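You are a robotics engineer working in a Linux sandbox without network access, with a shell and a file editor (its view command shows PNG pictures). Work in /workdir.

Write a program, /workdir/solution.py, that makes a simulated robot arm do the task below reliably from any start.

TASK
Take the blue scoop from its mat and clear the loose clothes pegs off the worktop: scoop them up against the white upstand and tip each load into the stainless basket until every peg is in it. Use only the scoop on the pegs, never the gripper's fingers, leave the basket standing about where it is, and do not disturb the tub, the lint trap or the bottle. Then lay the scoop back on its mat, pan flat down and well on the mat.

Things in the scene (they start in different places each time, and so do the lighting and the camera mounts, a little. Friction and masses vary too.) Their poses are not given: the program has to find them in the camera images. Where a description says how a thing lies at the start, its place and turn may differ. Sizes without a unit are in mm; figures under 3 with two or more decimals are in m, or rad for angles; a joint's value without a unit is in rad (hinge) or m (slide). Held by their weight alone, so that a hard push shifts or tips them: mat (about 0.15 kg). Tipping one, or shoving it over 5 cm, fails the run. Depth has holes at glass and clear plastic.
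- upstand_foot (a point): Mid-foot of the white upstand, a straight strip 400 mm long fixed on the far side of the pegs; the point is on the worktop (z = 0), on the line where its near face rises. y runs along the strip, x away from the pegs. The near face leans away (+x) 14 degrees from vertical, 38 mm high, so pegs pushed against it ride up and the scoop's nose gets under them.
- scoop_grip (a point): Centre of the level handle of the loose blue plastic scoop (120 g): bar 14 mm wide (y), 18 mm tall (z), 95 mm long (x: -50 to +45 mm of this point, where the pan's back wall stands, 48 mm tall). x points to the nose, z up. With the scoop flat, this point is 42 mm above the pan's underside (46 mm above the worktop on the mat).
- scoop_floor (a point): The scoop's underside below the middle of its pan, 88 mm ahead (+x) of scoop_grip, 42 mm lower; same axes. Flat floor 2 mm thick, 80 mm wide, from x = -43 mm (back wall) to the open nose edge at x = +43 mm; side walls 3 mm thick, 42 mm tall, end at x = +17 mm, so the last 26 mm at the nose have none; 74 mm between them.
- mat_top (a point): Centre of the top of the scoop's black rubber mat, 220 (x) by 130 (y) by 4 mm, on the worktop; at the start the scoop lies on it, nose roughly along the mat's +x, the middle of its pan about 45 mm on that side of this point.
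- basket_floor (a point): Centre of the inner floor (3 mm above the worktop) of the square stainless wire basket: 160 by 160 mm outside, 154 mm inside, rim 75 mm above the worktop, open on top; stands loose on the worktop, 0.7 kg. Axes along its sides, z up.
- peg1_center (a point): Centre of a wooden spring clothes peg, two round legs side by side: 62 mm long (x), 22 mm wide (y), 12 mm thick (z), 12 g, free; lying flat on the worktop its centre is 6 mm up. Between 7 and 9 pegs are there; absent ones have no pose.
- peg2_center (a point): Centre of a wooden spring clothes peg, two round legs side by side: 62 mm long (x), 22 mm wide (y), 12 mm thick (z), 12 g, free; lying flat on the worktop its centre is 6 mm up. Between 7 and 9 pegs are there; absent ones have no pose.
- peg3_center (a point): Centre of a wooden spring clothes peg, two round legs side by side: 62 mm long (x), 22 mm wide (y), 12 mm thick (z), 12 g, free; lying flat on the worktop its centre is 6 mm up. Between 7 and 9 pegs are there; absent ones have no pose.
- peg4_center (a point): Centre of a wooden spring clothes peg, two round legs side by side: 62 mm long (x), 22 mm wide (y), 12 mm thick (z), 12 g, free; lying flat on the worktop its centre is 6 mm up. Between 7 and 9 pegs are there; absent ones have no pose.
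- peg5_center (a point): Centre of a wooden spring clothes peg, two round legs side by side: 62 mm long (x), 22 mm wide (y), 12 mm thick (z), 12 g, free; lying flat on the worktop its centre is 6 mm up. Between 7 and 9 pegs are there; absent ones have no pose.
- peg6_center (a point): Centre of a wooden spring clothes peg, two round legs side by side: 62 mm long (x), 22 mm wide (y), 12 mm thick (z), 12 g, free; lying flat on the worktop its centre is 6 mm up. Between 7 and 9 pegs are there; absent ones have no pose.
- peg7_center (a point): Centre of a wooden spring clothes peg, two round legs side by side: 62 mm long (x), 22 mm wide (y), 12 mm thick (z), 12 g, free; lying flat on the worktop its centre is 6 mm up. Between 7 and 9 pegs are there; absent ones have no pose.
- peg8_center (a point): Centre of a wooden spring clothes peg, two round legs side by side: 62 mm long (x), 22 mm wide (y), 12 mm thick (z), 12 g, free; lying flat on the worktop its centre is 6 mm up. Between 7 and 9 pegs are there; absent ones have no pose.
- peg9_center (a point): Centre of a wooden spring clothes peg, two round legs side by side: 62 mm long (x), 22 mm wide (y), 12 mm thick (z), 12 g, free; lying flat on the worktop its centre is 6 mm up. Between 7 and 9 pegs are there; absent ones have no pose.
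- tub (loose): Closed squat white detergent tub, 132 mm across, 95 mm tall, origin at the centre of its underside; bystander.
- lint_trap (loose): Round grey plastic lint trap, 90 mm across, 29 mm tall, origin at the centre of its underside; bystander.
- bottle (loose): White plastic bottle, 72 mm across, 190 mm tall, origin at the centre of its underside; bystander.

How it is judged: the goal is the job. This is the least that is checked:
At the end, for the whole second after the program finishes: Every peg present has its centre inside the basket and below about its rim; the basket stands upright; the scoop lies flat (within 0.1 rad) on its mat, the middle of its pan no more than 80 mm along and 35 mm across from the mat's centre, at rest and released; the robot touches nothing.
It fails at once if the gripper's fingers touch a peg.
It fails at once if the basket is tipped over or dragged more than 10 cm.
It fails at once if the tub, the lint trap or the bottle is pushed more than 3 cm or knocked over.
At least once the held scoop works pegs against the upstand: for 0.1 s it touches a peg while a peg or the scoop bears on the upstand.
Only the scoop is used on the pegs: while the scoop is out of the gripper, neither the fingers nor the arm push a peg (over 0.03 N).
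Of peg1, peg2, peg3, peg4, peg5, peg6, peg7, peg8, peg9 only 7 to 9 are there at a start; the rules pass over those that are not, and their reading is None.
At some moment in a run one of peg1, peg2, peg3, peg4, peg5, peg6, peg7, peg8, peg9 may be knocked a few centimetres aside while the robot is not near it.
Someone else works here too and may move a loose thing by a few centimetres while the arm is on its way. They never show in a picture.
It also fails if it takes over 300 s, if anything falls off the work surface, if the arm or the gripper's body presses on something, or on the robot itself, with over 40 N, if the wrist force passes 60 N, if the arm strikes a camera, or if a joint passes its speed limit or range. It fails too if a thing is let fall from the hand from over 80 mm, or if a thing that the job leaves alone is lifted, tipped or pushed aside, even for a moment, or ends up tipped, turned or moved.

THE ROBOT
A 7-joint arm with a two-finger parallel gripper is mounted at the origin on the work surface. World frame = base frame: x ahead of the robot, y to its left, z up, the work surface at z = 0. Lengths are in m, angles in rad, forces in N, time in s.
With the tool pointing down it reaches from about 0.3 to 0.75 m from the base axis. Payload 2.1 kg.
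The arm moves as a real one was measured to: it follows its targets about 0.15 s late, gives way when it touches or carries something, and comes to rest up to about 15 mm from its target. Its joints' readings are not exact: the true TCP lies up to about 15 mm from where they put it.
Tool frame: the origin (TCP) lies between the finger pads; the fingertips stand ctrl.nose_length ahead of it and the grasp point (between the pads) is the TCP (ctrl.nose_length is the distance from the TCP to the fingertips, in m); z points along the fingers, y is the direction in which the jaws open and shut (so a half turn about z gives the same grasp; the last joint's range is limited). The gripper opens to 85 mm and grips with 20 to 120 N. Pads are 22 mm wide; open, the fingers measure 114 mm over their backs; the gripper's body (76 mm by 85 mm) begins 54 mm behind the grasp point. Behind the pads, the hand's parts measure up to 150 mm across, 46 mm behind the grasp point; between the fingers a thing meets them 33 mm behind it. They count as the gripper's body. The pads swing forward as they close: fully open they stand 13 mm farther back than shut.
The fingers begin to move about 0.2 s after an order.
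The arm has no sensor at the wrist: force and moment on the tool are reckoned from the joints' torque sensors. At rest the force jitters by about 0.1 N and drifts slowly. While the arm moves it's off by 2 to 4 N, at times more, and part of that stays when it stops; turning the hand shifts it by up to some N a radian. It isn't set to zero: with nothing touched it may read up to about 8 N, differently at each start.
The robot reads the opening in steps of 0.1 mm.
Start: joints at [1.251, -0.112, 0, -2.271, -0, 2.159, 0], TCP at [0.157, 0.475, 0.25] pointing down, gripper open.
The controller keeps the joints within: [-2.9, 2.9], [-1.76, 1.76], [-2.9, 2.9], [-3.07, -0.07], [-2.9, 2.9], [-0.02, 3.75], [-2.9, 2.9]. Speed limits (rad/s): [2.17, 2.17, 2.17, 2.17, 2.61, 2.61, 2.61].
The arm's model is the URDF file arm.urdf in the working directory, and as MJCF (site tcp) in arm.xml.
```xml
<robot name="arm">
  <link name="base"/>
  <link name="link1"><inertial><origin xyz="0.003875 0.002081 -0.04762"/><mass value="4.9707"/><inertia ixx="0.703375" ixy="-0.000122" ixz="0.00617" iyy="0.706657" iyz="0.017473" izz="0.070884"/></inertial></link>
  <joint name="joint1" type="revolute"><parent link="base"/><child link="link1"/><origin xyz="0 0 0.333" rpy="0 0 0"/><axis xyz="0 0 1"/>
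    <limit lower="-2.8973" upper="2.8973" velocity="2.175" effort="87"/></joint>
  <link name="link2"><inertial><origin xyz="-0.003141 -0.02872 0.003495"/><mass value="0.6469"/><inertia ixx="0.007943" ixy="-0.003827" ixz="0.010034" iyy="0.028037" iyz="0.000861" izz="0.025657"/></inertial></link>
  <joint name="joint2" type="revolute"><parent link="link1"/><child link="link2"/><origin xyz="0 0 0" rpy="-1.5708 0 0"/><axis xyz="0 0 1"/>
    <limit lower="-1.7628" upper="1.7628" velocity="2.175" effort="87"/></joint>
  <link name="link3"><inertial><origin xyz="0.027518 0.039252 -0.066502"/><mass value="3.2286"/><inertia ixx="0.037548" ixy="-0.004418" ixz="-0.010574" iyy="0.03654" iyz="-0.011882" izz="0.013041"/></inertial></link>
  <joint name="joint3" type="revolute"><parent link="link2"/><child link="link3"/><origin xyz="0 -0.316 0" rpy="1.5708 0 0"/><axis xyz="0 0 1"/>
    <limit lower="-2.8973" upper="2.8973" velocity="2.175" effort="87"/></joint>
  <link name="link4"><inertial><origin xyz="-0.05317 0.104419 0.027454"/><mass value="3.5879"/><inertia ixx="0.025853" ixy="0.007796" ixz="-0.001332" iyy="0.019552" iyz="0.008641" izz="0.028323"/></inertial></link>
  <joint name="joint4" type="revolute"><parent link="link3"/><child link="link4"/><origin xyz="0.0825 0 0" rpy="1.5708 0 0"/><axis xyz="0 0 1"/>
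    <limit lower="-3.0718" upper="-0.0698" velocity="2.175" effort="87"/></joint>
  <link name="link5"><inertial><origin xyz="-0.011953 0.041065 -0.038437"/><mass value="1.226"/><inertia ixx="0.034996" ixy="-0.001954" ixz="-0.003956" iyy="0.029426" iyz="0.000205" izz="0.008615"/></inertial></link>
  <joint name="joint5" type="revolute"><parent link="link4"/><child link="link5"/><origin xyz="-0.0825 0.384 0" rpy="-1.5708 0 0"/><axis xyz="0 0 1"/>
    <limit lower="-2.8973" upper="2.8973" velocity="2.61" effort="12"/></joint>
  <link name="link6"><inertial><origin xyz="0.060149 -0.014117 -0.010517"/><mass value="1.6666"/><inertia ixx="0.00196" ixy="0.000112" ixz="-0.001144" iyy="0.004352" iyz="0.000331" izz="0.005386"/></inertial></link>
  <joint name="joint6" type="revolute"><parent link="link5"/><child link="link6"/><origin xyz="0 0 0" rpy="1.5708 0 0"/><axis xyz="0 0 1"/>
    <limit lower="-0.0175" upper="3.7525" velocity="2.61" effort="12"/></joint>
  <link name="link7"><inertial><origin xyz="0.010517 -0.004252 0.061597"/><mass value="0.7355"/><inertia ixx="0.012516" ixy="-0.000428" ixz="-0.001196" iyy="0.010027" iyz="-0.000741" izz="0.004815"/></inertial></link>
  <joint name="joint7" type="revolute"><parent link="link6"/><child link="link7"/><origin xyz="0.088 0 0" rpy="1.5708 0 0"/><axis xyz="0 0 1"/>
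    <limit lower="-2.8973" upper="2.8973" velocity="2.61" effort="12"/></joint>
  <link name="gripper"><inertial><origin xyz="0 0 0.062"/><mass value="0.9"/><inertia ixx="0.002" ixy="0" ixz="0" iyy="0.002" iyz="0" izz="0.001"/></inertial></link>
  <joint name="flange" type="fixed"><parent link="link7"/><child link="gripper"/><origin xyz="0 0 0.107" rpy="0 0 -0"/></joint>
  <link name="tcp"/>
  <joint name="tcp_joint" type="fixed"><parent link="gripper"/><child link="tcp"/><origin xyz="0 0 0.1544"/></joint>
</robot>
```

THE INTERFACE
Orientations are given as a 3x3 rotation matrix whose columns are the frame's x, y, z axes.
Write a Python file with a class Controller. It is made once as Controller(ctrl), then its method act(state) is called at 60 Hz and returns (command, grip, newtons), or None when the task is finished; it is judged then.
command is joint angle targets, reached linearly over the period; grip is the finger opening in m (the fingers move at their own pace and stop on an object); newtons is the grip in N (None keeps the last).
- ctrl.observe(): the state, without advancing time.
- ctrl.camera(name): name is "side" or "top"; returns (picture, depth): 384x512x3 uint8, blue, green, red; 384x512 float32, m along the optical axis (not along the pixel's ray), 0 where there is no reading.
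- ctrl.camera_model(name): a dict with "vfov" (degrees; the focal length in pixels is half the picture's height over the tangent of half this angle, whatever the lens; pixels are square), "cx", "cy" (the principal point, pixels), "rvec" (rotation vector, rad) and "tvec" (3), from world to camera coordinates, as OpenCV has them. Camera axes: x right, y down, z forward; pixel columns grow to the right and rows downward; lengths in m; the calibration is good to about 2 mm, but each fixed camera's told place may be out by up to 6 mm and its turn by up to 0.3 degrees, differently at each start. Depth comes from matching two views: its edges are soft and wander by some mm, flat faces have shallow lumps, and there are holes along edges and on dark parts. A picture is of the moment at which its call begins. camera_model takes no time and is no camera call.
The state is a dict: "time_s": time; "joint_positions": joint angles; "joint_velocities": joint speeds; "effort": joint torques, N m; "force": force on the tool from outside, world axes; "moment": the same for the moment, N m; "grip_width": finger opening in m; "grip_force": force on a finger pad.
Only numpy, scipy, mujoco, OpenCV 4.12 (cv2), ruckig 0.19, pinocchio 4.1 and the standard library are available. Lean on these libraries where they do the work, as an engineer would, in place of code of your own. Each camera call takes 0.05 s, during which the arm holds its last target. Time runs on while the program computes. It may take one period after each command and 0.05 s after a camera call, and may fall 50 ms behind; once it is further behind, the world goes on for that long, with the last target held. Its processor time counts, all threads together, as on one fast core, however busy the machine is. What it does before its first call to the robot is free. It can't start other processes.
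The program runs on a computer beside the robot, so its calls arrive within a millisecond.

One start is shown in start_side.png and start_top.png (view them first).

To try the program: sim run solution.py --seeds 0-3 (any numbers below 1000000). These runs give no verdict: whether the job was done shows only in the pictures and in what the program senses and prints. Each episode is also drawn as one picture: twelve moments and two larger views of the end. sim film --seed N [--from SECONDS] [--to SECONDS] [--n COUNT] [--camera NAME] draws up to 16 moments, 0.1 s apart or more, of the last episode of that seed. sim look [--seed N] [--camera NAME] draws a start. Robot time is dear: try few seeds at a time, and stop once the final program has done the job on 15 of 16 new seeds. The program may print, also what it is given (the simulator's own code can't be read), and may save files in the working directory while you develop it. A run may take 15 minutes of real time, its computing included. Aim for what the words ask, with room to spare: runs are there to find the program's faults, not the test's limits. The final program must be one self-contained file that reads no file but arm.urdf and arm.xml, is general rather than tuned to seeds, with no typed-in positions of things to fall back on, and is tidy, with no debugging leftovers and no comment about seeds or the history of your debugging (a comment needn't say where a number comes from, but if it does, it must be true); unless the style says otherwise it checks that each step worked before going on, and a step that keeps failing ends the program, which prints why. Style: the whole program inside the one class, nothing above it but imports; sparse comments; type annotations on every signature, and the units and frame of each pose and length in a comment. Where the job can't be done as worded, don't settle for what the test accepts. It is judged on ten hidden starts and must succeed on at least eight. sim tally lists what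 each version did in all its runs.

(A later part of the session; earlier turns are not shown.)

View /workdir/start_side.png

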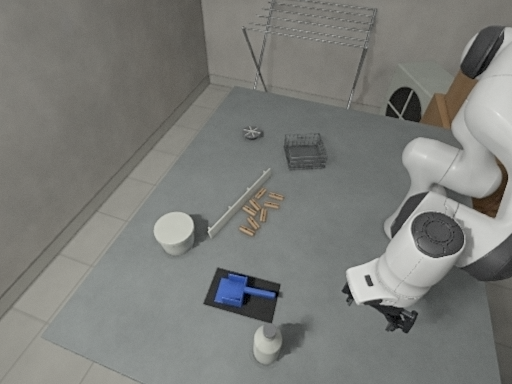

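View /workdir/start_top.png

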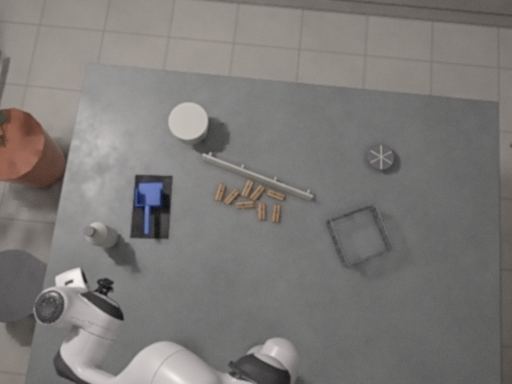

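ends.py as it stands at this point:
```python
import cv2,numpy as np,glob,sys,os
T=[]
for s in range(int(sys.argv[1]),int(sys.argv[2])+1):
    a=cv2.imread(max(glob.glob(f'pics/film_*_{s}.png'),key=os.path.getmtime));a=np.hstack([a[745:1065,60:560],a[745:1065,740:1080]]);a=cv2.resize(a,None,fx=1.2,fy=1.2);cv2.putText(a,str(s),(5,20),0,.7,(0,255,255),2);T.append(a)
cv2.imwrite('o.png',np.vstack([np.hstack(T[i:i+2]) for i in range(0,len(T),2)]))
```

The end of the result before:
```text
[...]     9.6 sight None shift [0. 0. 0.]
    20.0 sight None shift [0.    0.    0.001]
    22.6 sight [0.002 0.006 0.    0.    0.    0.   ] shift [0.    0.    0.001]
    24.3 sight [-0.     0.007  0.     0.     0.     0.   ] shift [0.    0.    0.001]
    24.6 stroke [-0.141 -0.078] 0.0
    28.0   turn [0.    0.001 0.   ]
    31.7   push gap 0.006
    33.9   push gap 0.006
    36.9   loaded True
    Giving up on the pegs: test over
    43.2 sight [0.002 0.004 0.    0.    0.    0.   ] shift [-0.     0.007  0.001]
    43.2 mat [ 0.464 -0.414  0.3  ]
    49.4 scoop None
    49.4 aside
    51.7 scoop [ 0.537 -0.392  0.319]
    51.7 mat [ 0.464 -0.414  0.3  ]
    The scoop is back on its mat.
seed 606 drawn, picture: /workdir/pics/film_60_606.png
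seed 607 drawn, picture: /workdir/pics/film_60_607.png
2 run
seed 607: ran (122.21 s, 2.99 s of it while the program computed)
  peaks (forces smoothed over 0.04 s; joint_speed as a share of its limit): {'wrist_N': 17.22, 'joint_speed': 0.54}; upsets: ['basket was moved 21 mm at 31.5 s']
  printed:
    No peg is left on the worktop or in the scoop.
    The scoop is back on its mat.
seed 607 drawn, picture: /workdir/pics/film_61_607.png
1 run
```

```bash
cd /workdir && md5sum solution.py; sim run solution.py --seeds 700-707 | grep -v drawn; python ends.py 700 707
```

View /workdir/o.png

```text
bb71eca6f07c8ce30f2aa67cebfd8db1  solution.py
seed 700: ran (140.49 s, 3.02 s of it while the program computed)
  peaks (forces smoothed over 0.04 s; joint_speed as a share of its limit): {'wrist_N': 17.8, 'joint_speed': 0.55}; upsets: ['basket was moved 31 mm at 33.2 s', 'peg9 knocked at 48.6 s']
  printed:
    No peg is left on the worktop or in the scoop.
    The scoop is back on its mat.
seed 701: ran (114.77 s, 2.98 s of it while the program computed)
  peaks (forces smoothed over 0.04 s; joint_speed as a share of its limit): {'wrist_N': 17.24, 'joint_speed': 0.66}; upsets: ['basket was moved 23 mm at 29.3 s', 'peg9 knocked at 33.1 s']
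  printed:
    No peg is left on the worktop or in the scoop.
    The scoop is back on its mat.
seed 702: ran (121.4 s, 2.82 s of it while the program computed)
  peaks (forces smoothed over 0.04 s; joint_speed as a share of its limit): {'wrist_N': 11.33, 'joint_speed': 0.68}; upsets: ['peg7 knocked at 72.0 s']
  printed:
    No peg is left on the worktop or in the scoop.
    The scoop is back on its mat.
seed 703: ran (102.4 s, 2.65 s of it while the program computed)
  peaks (forces smoothed over 0.04 s; joint_speed as a share of its limit): {'wrist_N': 12.63, 'joint_speed': 0.67}
  printed:
    No peg is left on the worktop or in the scoop.
    The scoop is back on its mat.
seed 704: ran (143.85 s, 2.87 s of it while the program computed)
  peaks (forces smoothed over 0.04 s; joint_speed as a share of its limit): {'wrist_N': 10.95, 'joint_speed': 0.68}; upsets: ['peg3 knocked at 29.0 s', 'basket was moved 15 mm at 30.7 s']
  printed:
    No peg is left on the worktop or in the scoop.
    The scoop is back on its mat.
seed 705: ran (104.87 s, 2.2 s of it while the program computed)
  peaks (forces smoothed over 0.04 s; joint_speed as a share of its limit): {'wrist_N': 8.99, 'joint_speed': 0.68}; upsets: ['basket was moved 32 mm at 20.0 s', 'peg3 knocked at 56.2 s']
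  printed:
    No peg is left on the worktop or in the scoop.
    The scoop is back on its mat.
seed 706: ran (84.92 s, 2.2 s of it while the program computed)
  peaks (forces smoothed over 0.04 s; joint_speed as a share of its limit): {'wrist_N': 10.28, 'joint_speed': 0.67}; upsets: ['peg8 knocked at 27.1 s']
  printed:
    No peg is left on the worktop or in the scoop.
    The scoop is back on its mat.
seed 707: ran (172.16 s, 3.14 s of it while the program computed)
  peaks (forces smoothed over 0.04 s; joint_speed as a share of its limit): {'wrist_N': 16.21, 'joint_speed': 0.67}; upsets: ['peg8 knocked at 32.5 s']
  printed:
    No peg is left on the worktop or in the scoop.
    The scoop is back on its mat.
8 run
```

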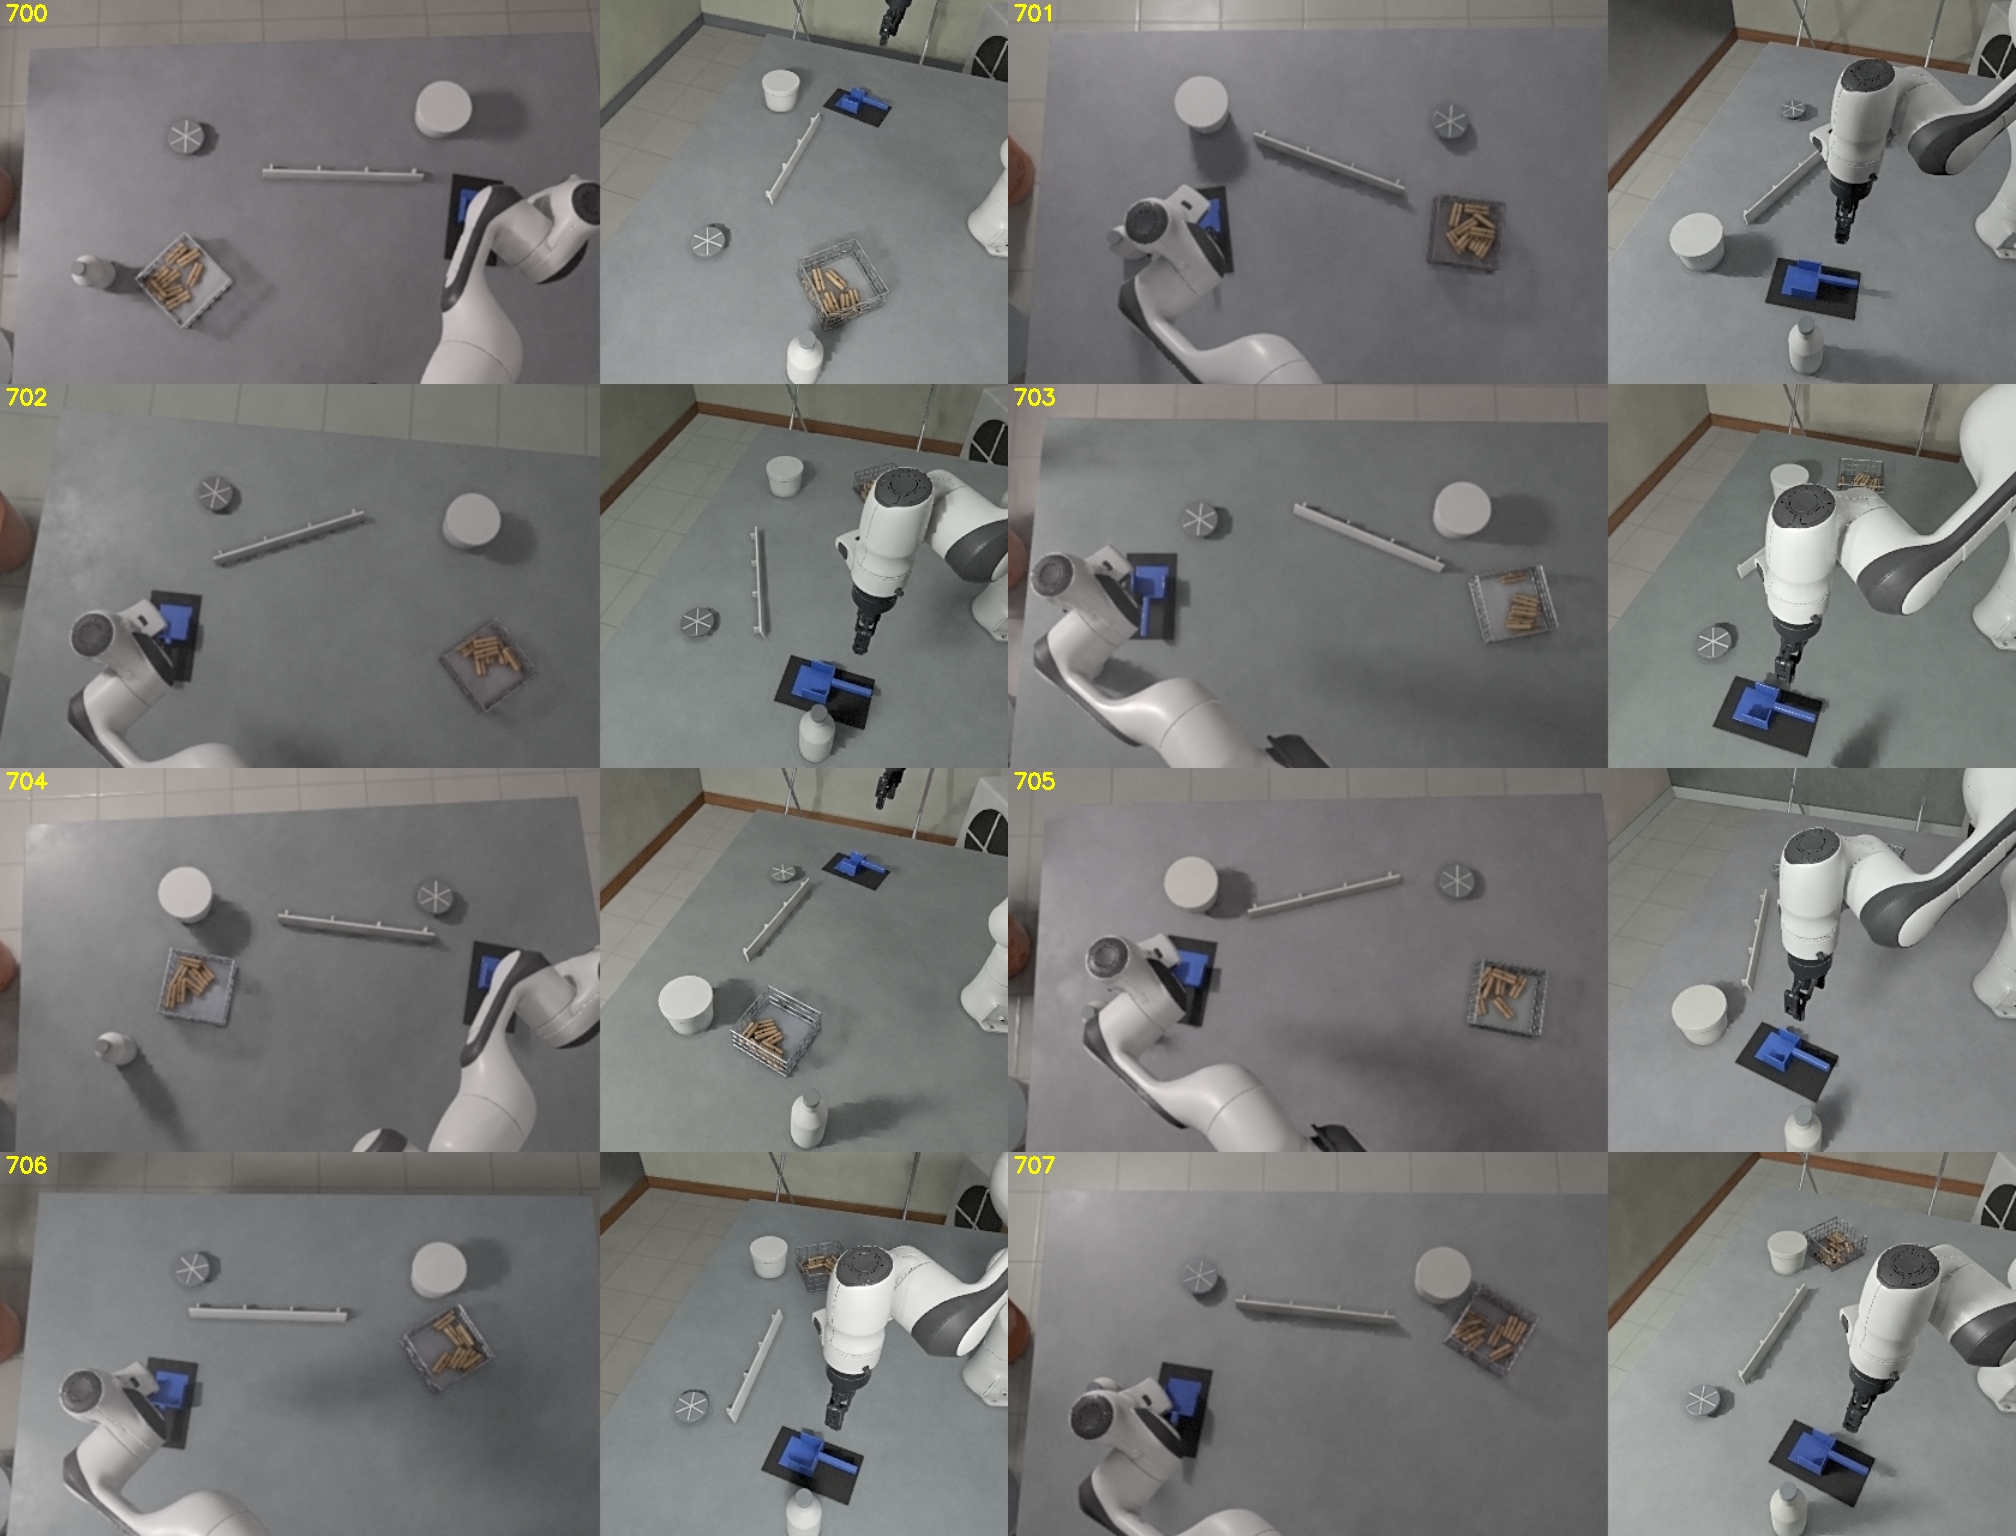

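```bash
cd /workdir && cp $(ls -t pics/film_*_703.png | head -1) o2.png; sim run solution.py --seeds 708-715 | grep -v drawn; python ends.py 708 715
```

View /workdir/o.png

View /workdir/o2.png

```text
seed 708: ran (180.88 s, 3.32 s of it while the program computed)
  peaks (forces smoothed over 0.04 s; joint_speed as a share of its limit): {'wrist_N': 16.94, 'joint_speed': 0.67}; upsets: ['peg2 knocked at 40.2 s']
  printed:
    No peg is left on the worktop or in the scoop.
    The scoop is back on its mat.
seed 709: ran (107.42 s, 2.43 s of it while the program computed)
  peaks (forces smoothed over 0.04 s; joint_speed as a share of its limit): {'wrist_N': 11.43, 'joint_speed': 0.59}; upsets: ['basket was moved 29 mm at 32.2 s', 'peg8 knocked at 60.9 s']
  printed:
    No peg is left on the worktop or in the scoop.
    The scoop is back on its mat.
seed 710: ran (135.47 s, 2.63 s of it while the program computed)
  peaks (forces smoothed over 0.04 s; joint_speed as a share of its limit): {'wrist_N': 10.17, 'joint_speed': 0.54}; upsets: ['peg9 knocked at 52.7 s']
  printed:
    No peg is left on the worktop or in the scoop.
    The scoop is back on its mat.
seed 711: ran (161.82 s, 2.98 s of it while the program computed)
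  peaks (forces smoothed over 0.04 s; joint_speed as a share of its limit): {'wrist_N': 12.17, 'joint_speed': 0.68}; upsets: ['basket was moved 17 mm at 32.4 s']
  printed:
    No peg is left on the worktop or in the scoop.
    The scoop is back on its mat.
seed 712: ran (106.28 s, 2.18 s of it while the program computed)
  peaks (forces smoothed over 0.04 s; joint_speed as a share of its limit): {'wrist_N': 11.34, 'joint_speed': 0.53}; upsets: ['basket was moved 18 mm at 33.2 s']
  printed:
    No peg is left on the worktop or in the scoop.
    The scoop is back on its mat.
seed 713: ran (87.18 s, 2.1 s of it while the program computed)
  peaks (forces smoothed over 0.04 s; joint_speed as a share of its limit): {'wrist_N': 11.46, 'joint_speed': 0.67}; upsets: ['basket was moved 25 mm at 31.6 s']
  printed:
    No peg is left on the worktop or in the scoop.
    The scoop is back on its mat.
seed 714: ran (92.05 s, 1.97 s of it while the program computed)
  peaks (forces smoothed over 0.04 s; joint_speed as a share of its limit): {'wrist_N': 10.83, 'joint_speed': 0.7}
  printed:
    No peg is left on the worktop or in the scoop.
    The scoop is back on its mat.
seed 715: ran (83.37 s, 2.12 s of it while the program computed)
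  peaks (forces smoothed over 0.04 s; joint_speed as a share of its limit): {'wrist_N': 10.08, 'joint_speed': 0.51}; upsets: ['basket was moved 33 mm at 29.6 s']
  printed:
    No peg is left on the worktop or in the scoop.
    The scoop is back on its mat.
8 run
```

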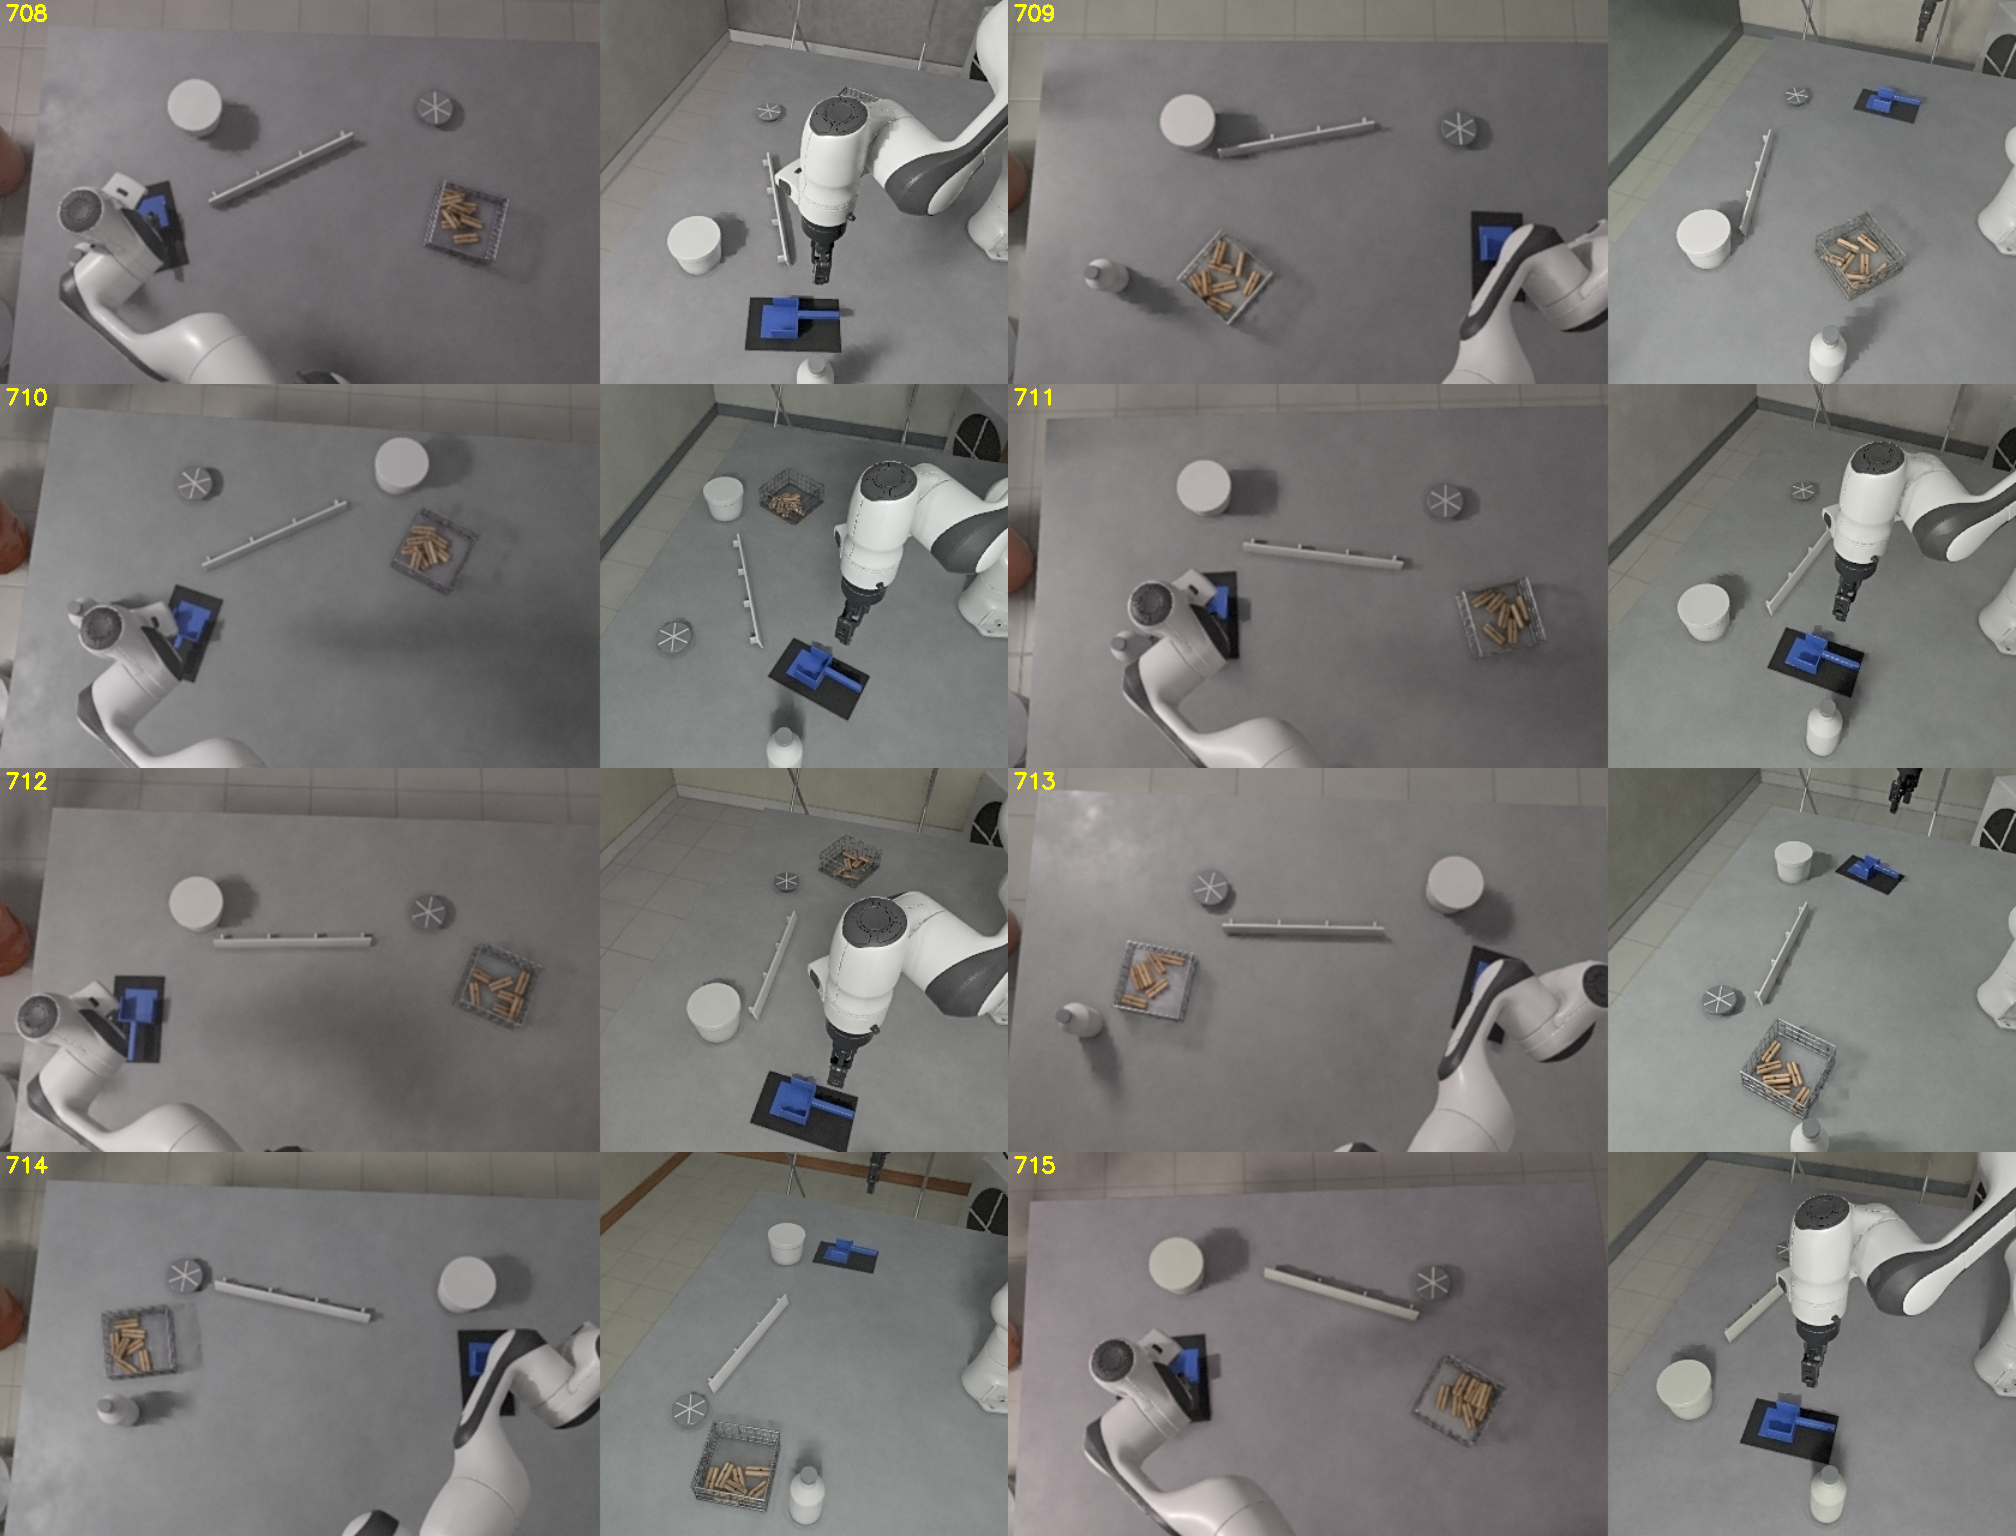

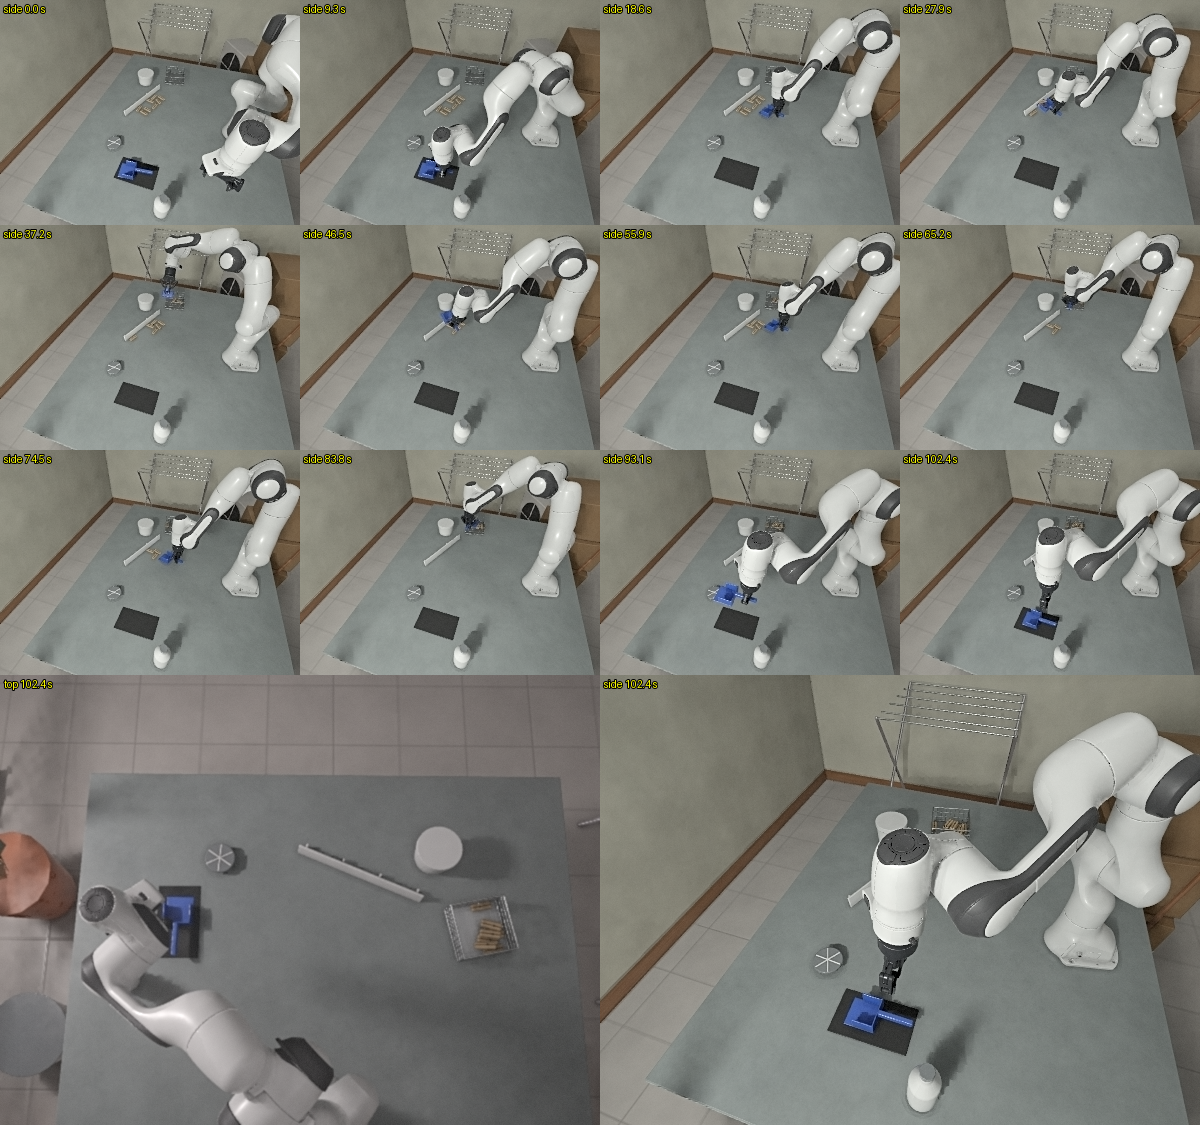

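```bash
cd /workdir && cp $(ls -t pics/film_*_712.png | head -1) o2.png; md5sum solution.py; awk 'length>120' solution.py; grep -niE 'seed|pickle|open\(|debug' solution.py; sim tally | tail -8
```

View /workdir/o2.png

```text
bb71eca6f07c8ce30f2aa67cebfd8db1  solution.py
version 17, dev.py: 1 runs, on seeds 506; peak wrist force 17 N, highest fall 37 mm, largest shift of a thing to be left alone 0 mm
version 18, dev.py: 1 runs, on seeds 506; peak wrist force 18 N, highest fall 44 mm, largest shift of a thing to be left alone 0 mm
version 19, solution.py: 8 runs, on seeds 600-607; peak wrist force 18 N, highest fall 58 mm, largest shift of a thing to be left alone 0 mm
version 20, dev.py: 1 runs, on seeds 607; peak wrist force 16 N, highest fall 44 mm, largest shift of a thing to be left alone 0 mm
version 21, dev.py: 1 runs, on seeds 607; peak wrist force 3 N, highest fall 0 mm, largest shift of a thing to be left alone 0 mm
version 22, dev.py: 1 runs, on seeds 607; peak wrist force 3 N, highest fall 0 mm, largest shift of a thing to be left alone 0 mm
version 23, dev.py: 2 runs, on seeds 606-607; peak wrist force 19 N, highest fall 5 mm, largest shift of a thing to be left alone 0 mm
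version 24, solution.py as it stands: 17 runs, on seeds 607,700-715; peak wrist force 18 N, highest fall 54 mm, largest shift of a thing to be left alone 0 mm
```

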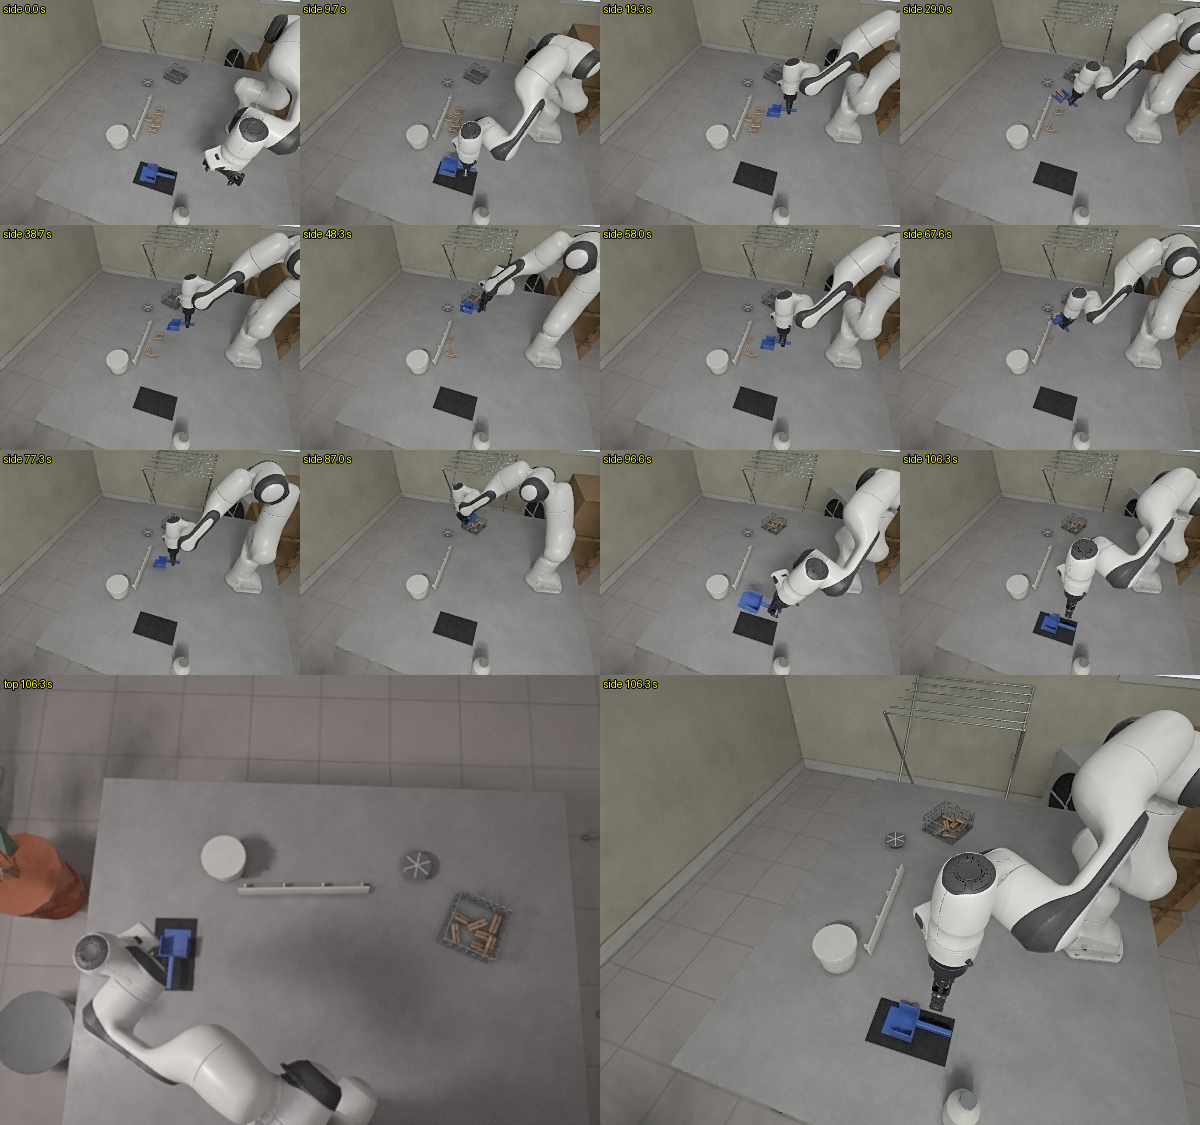

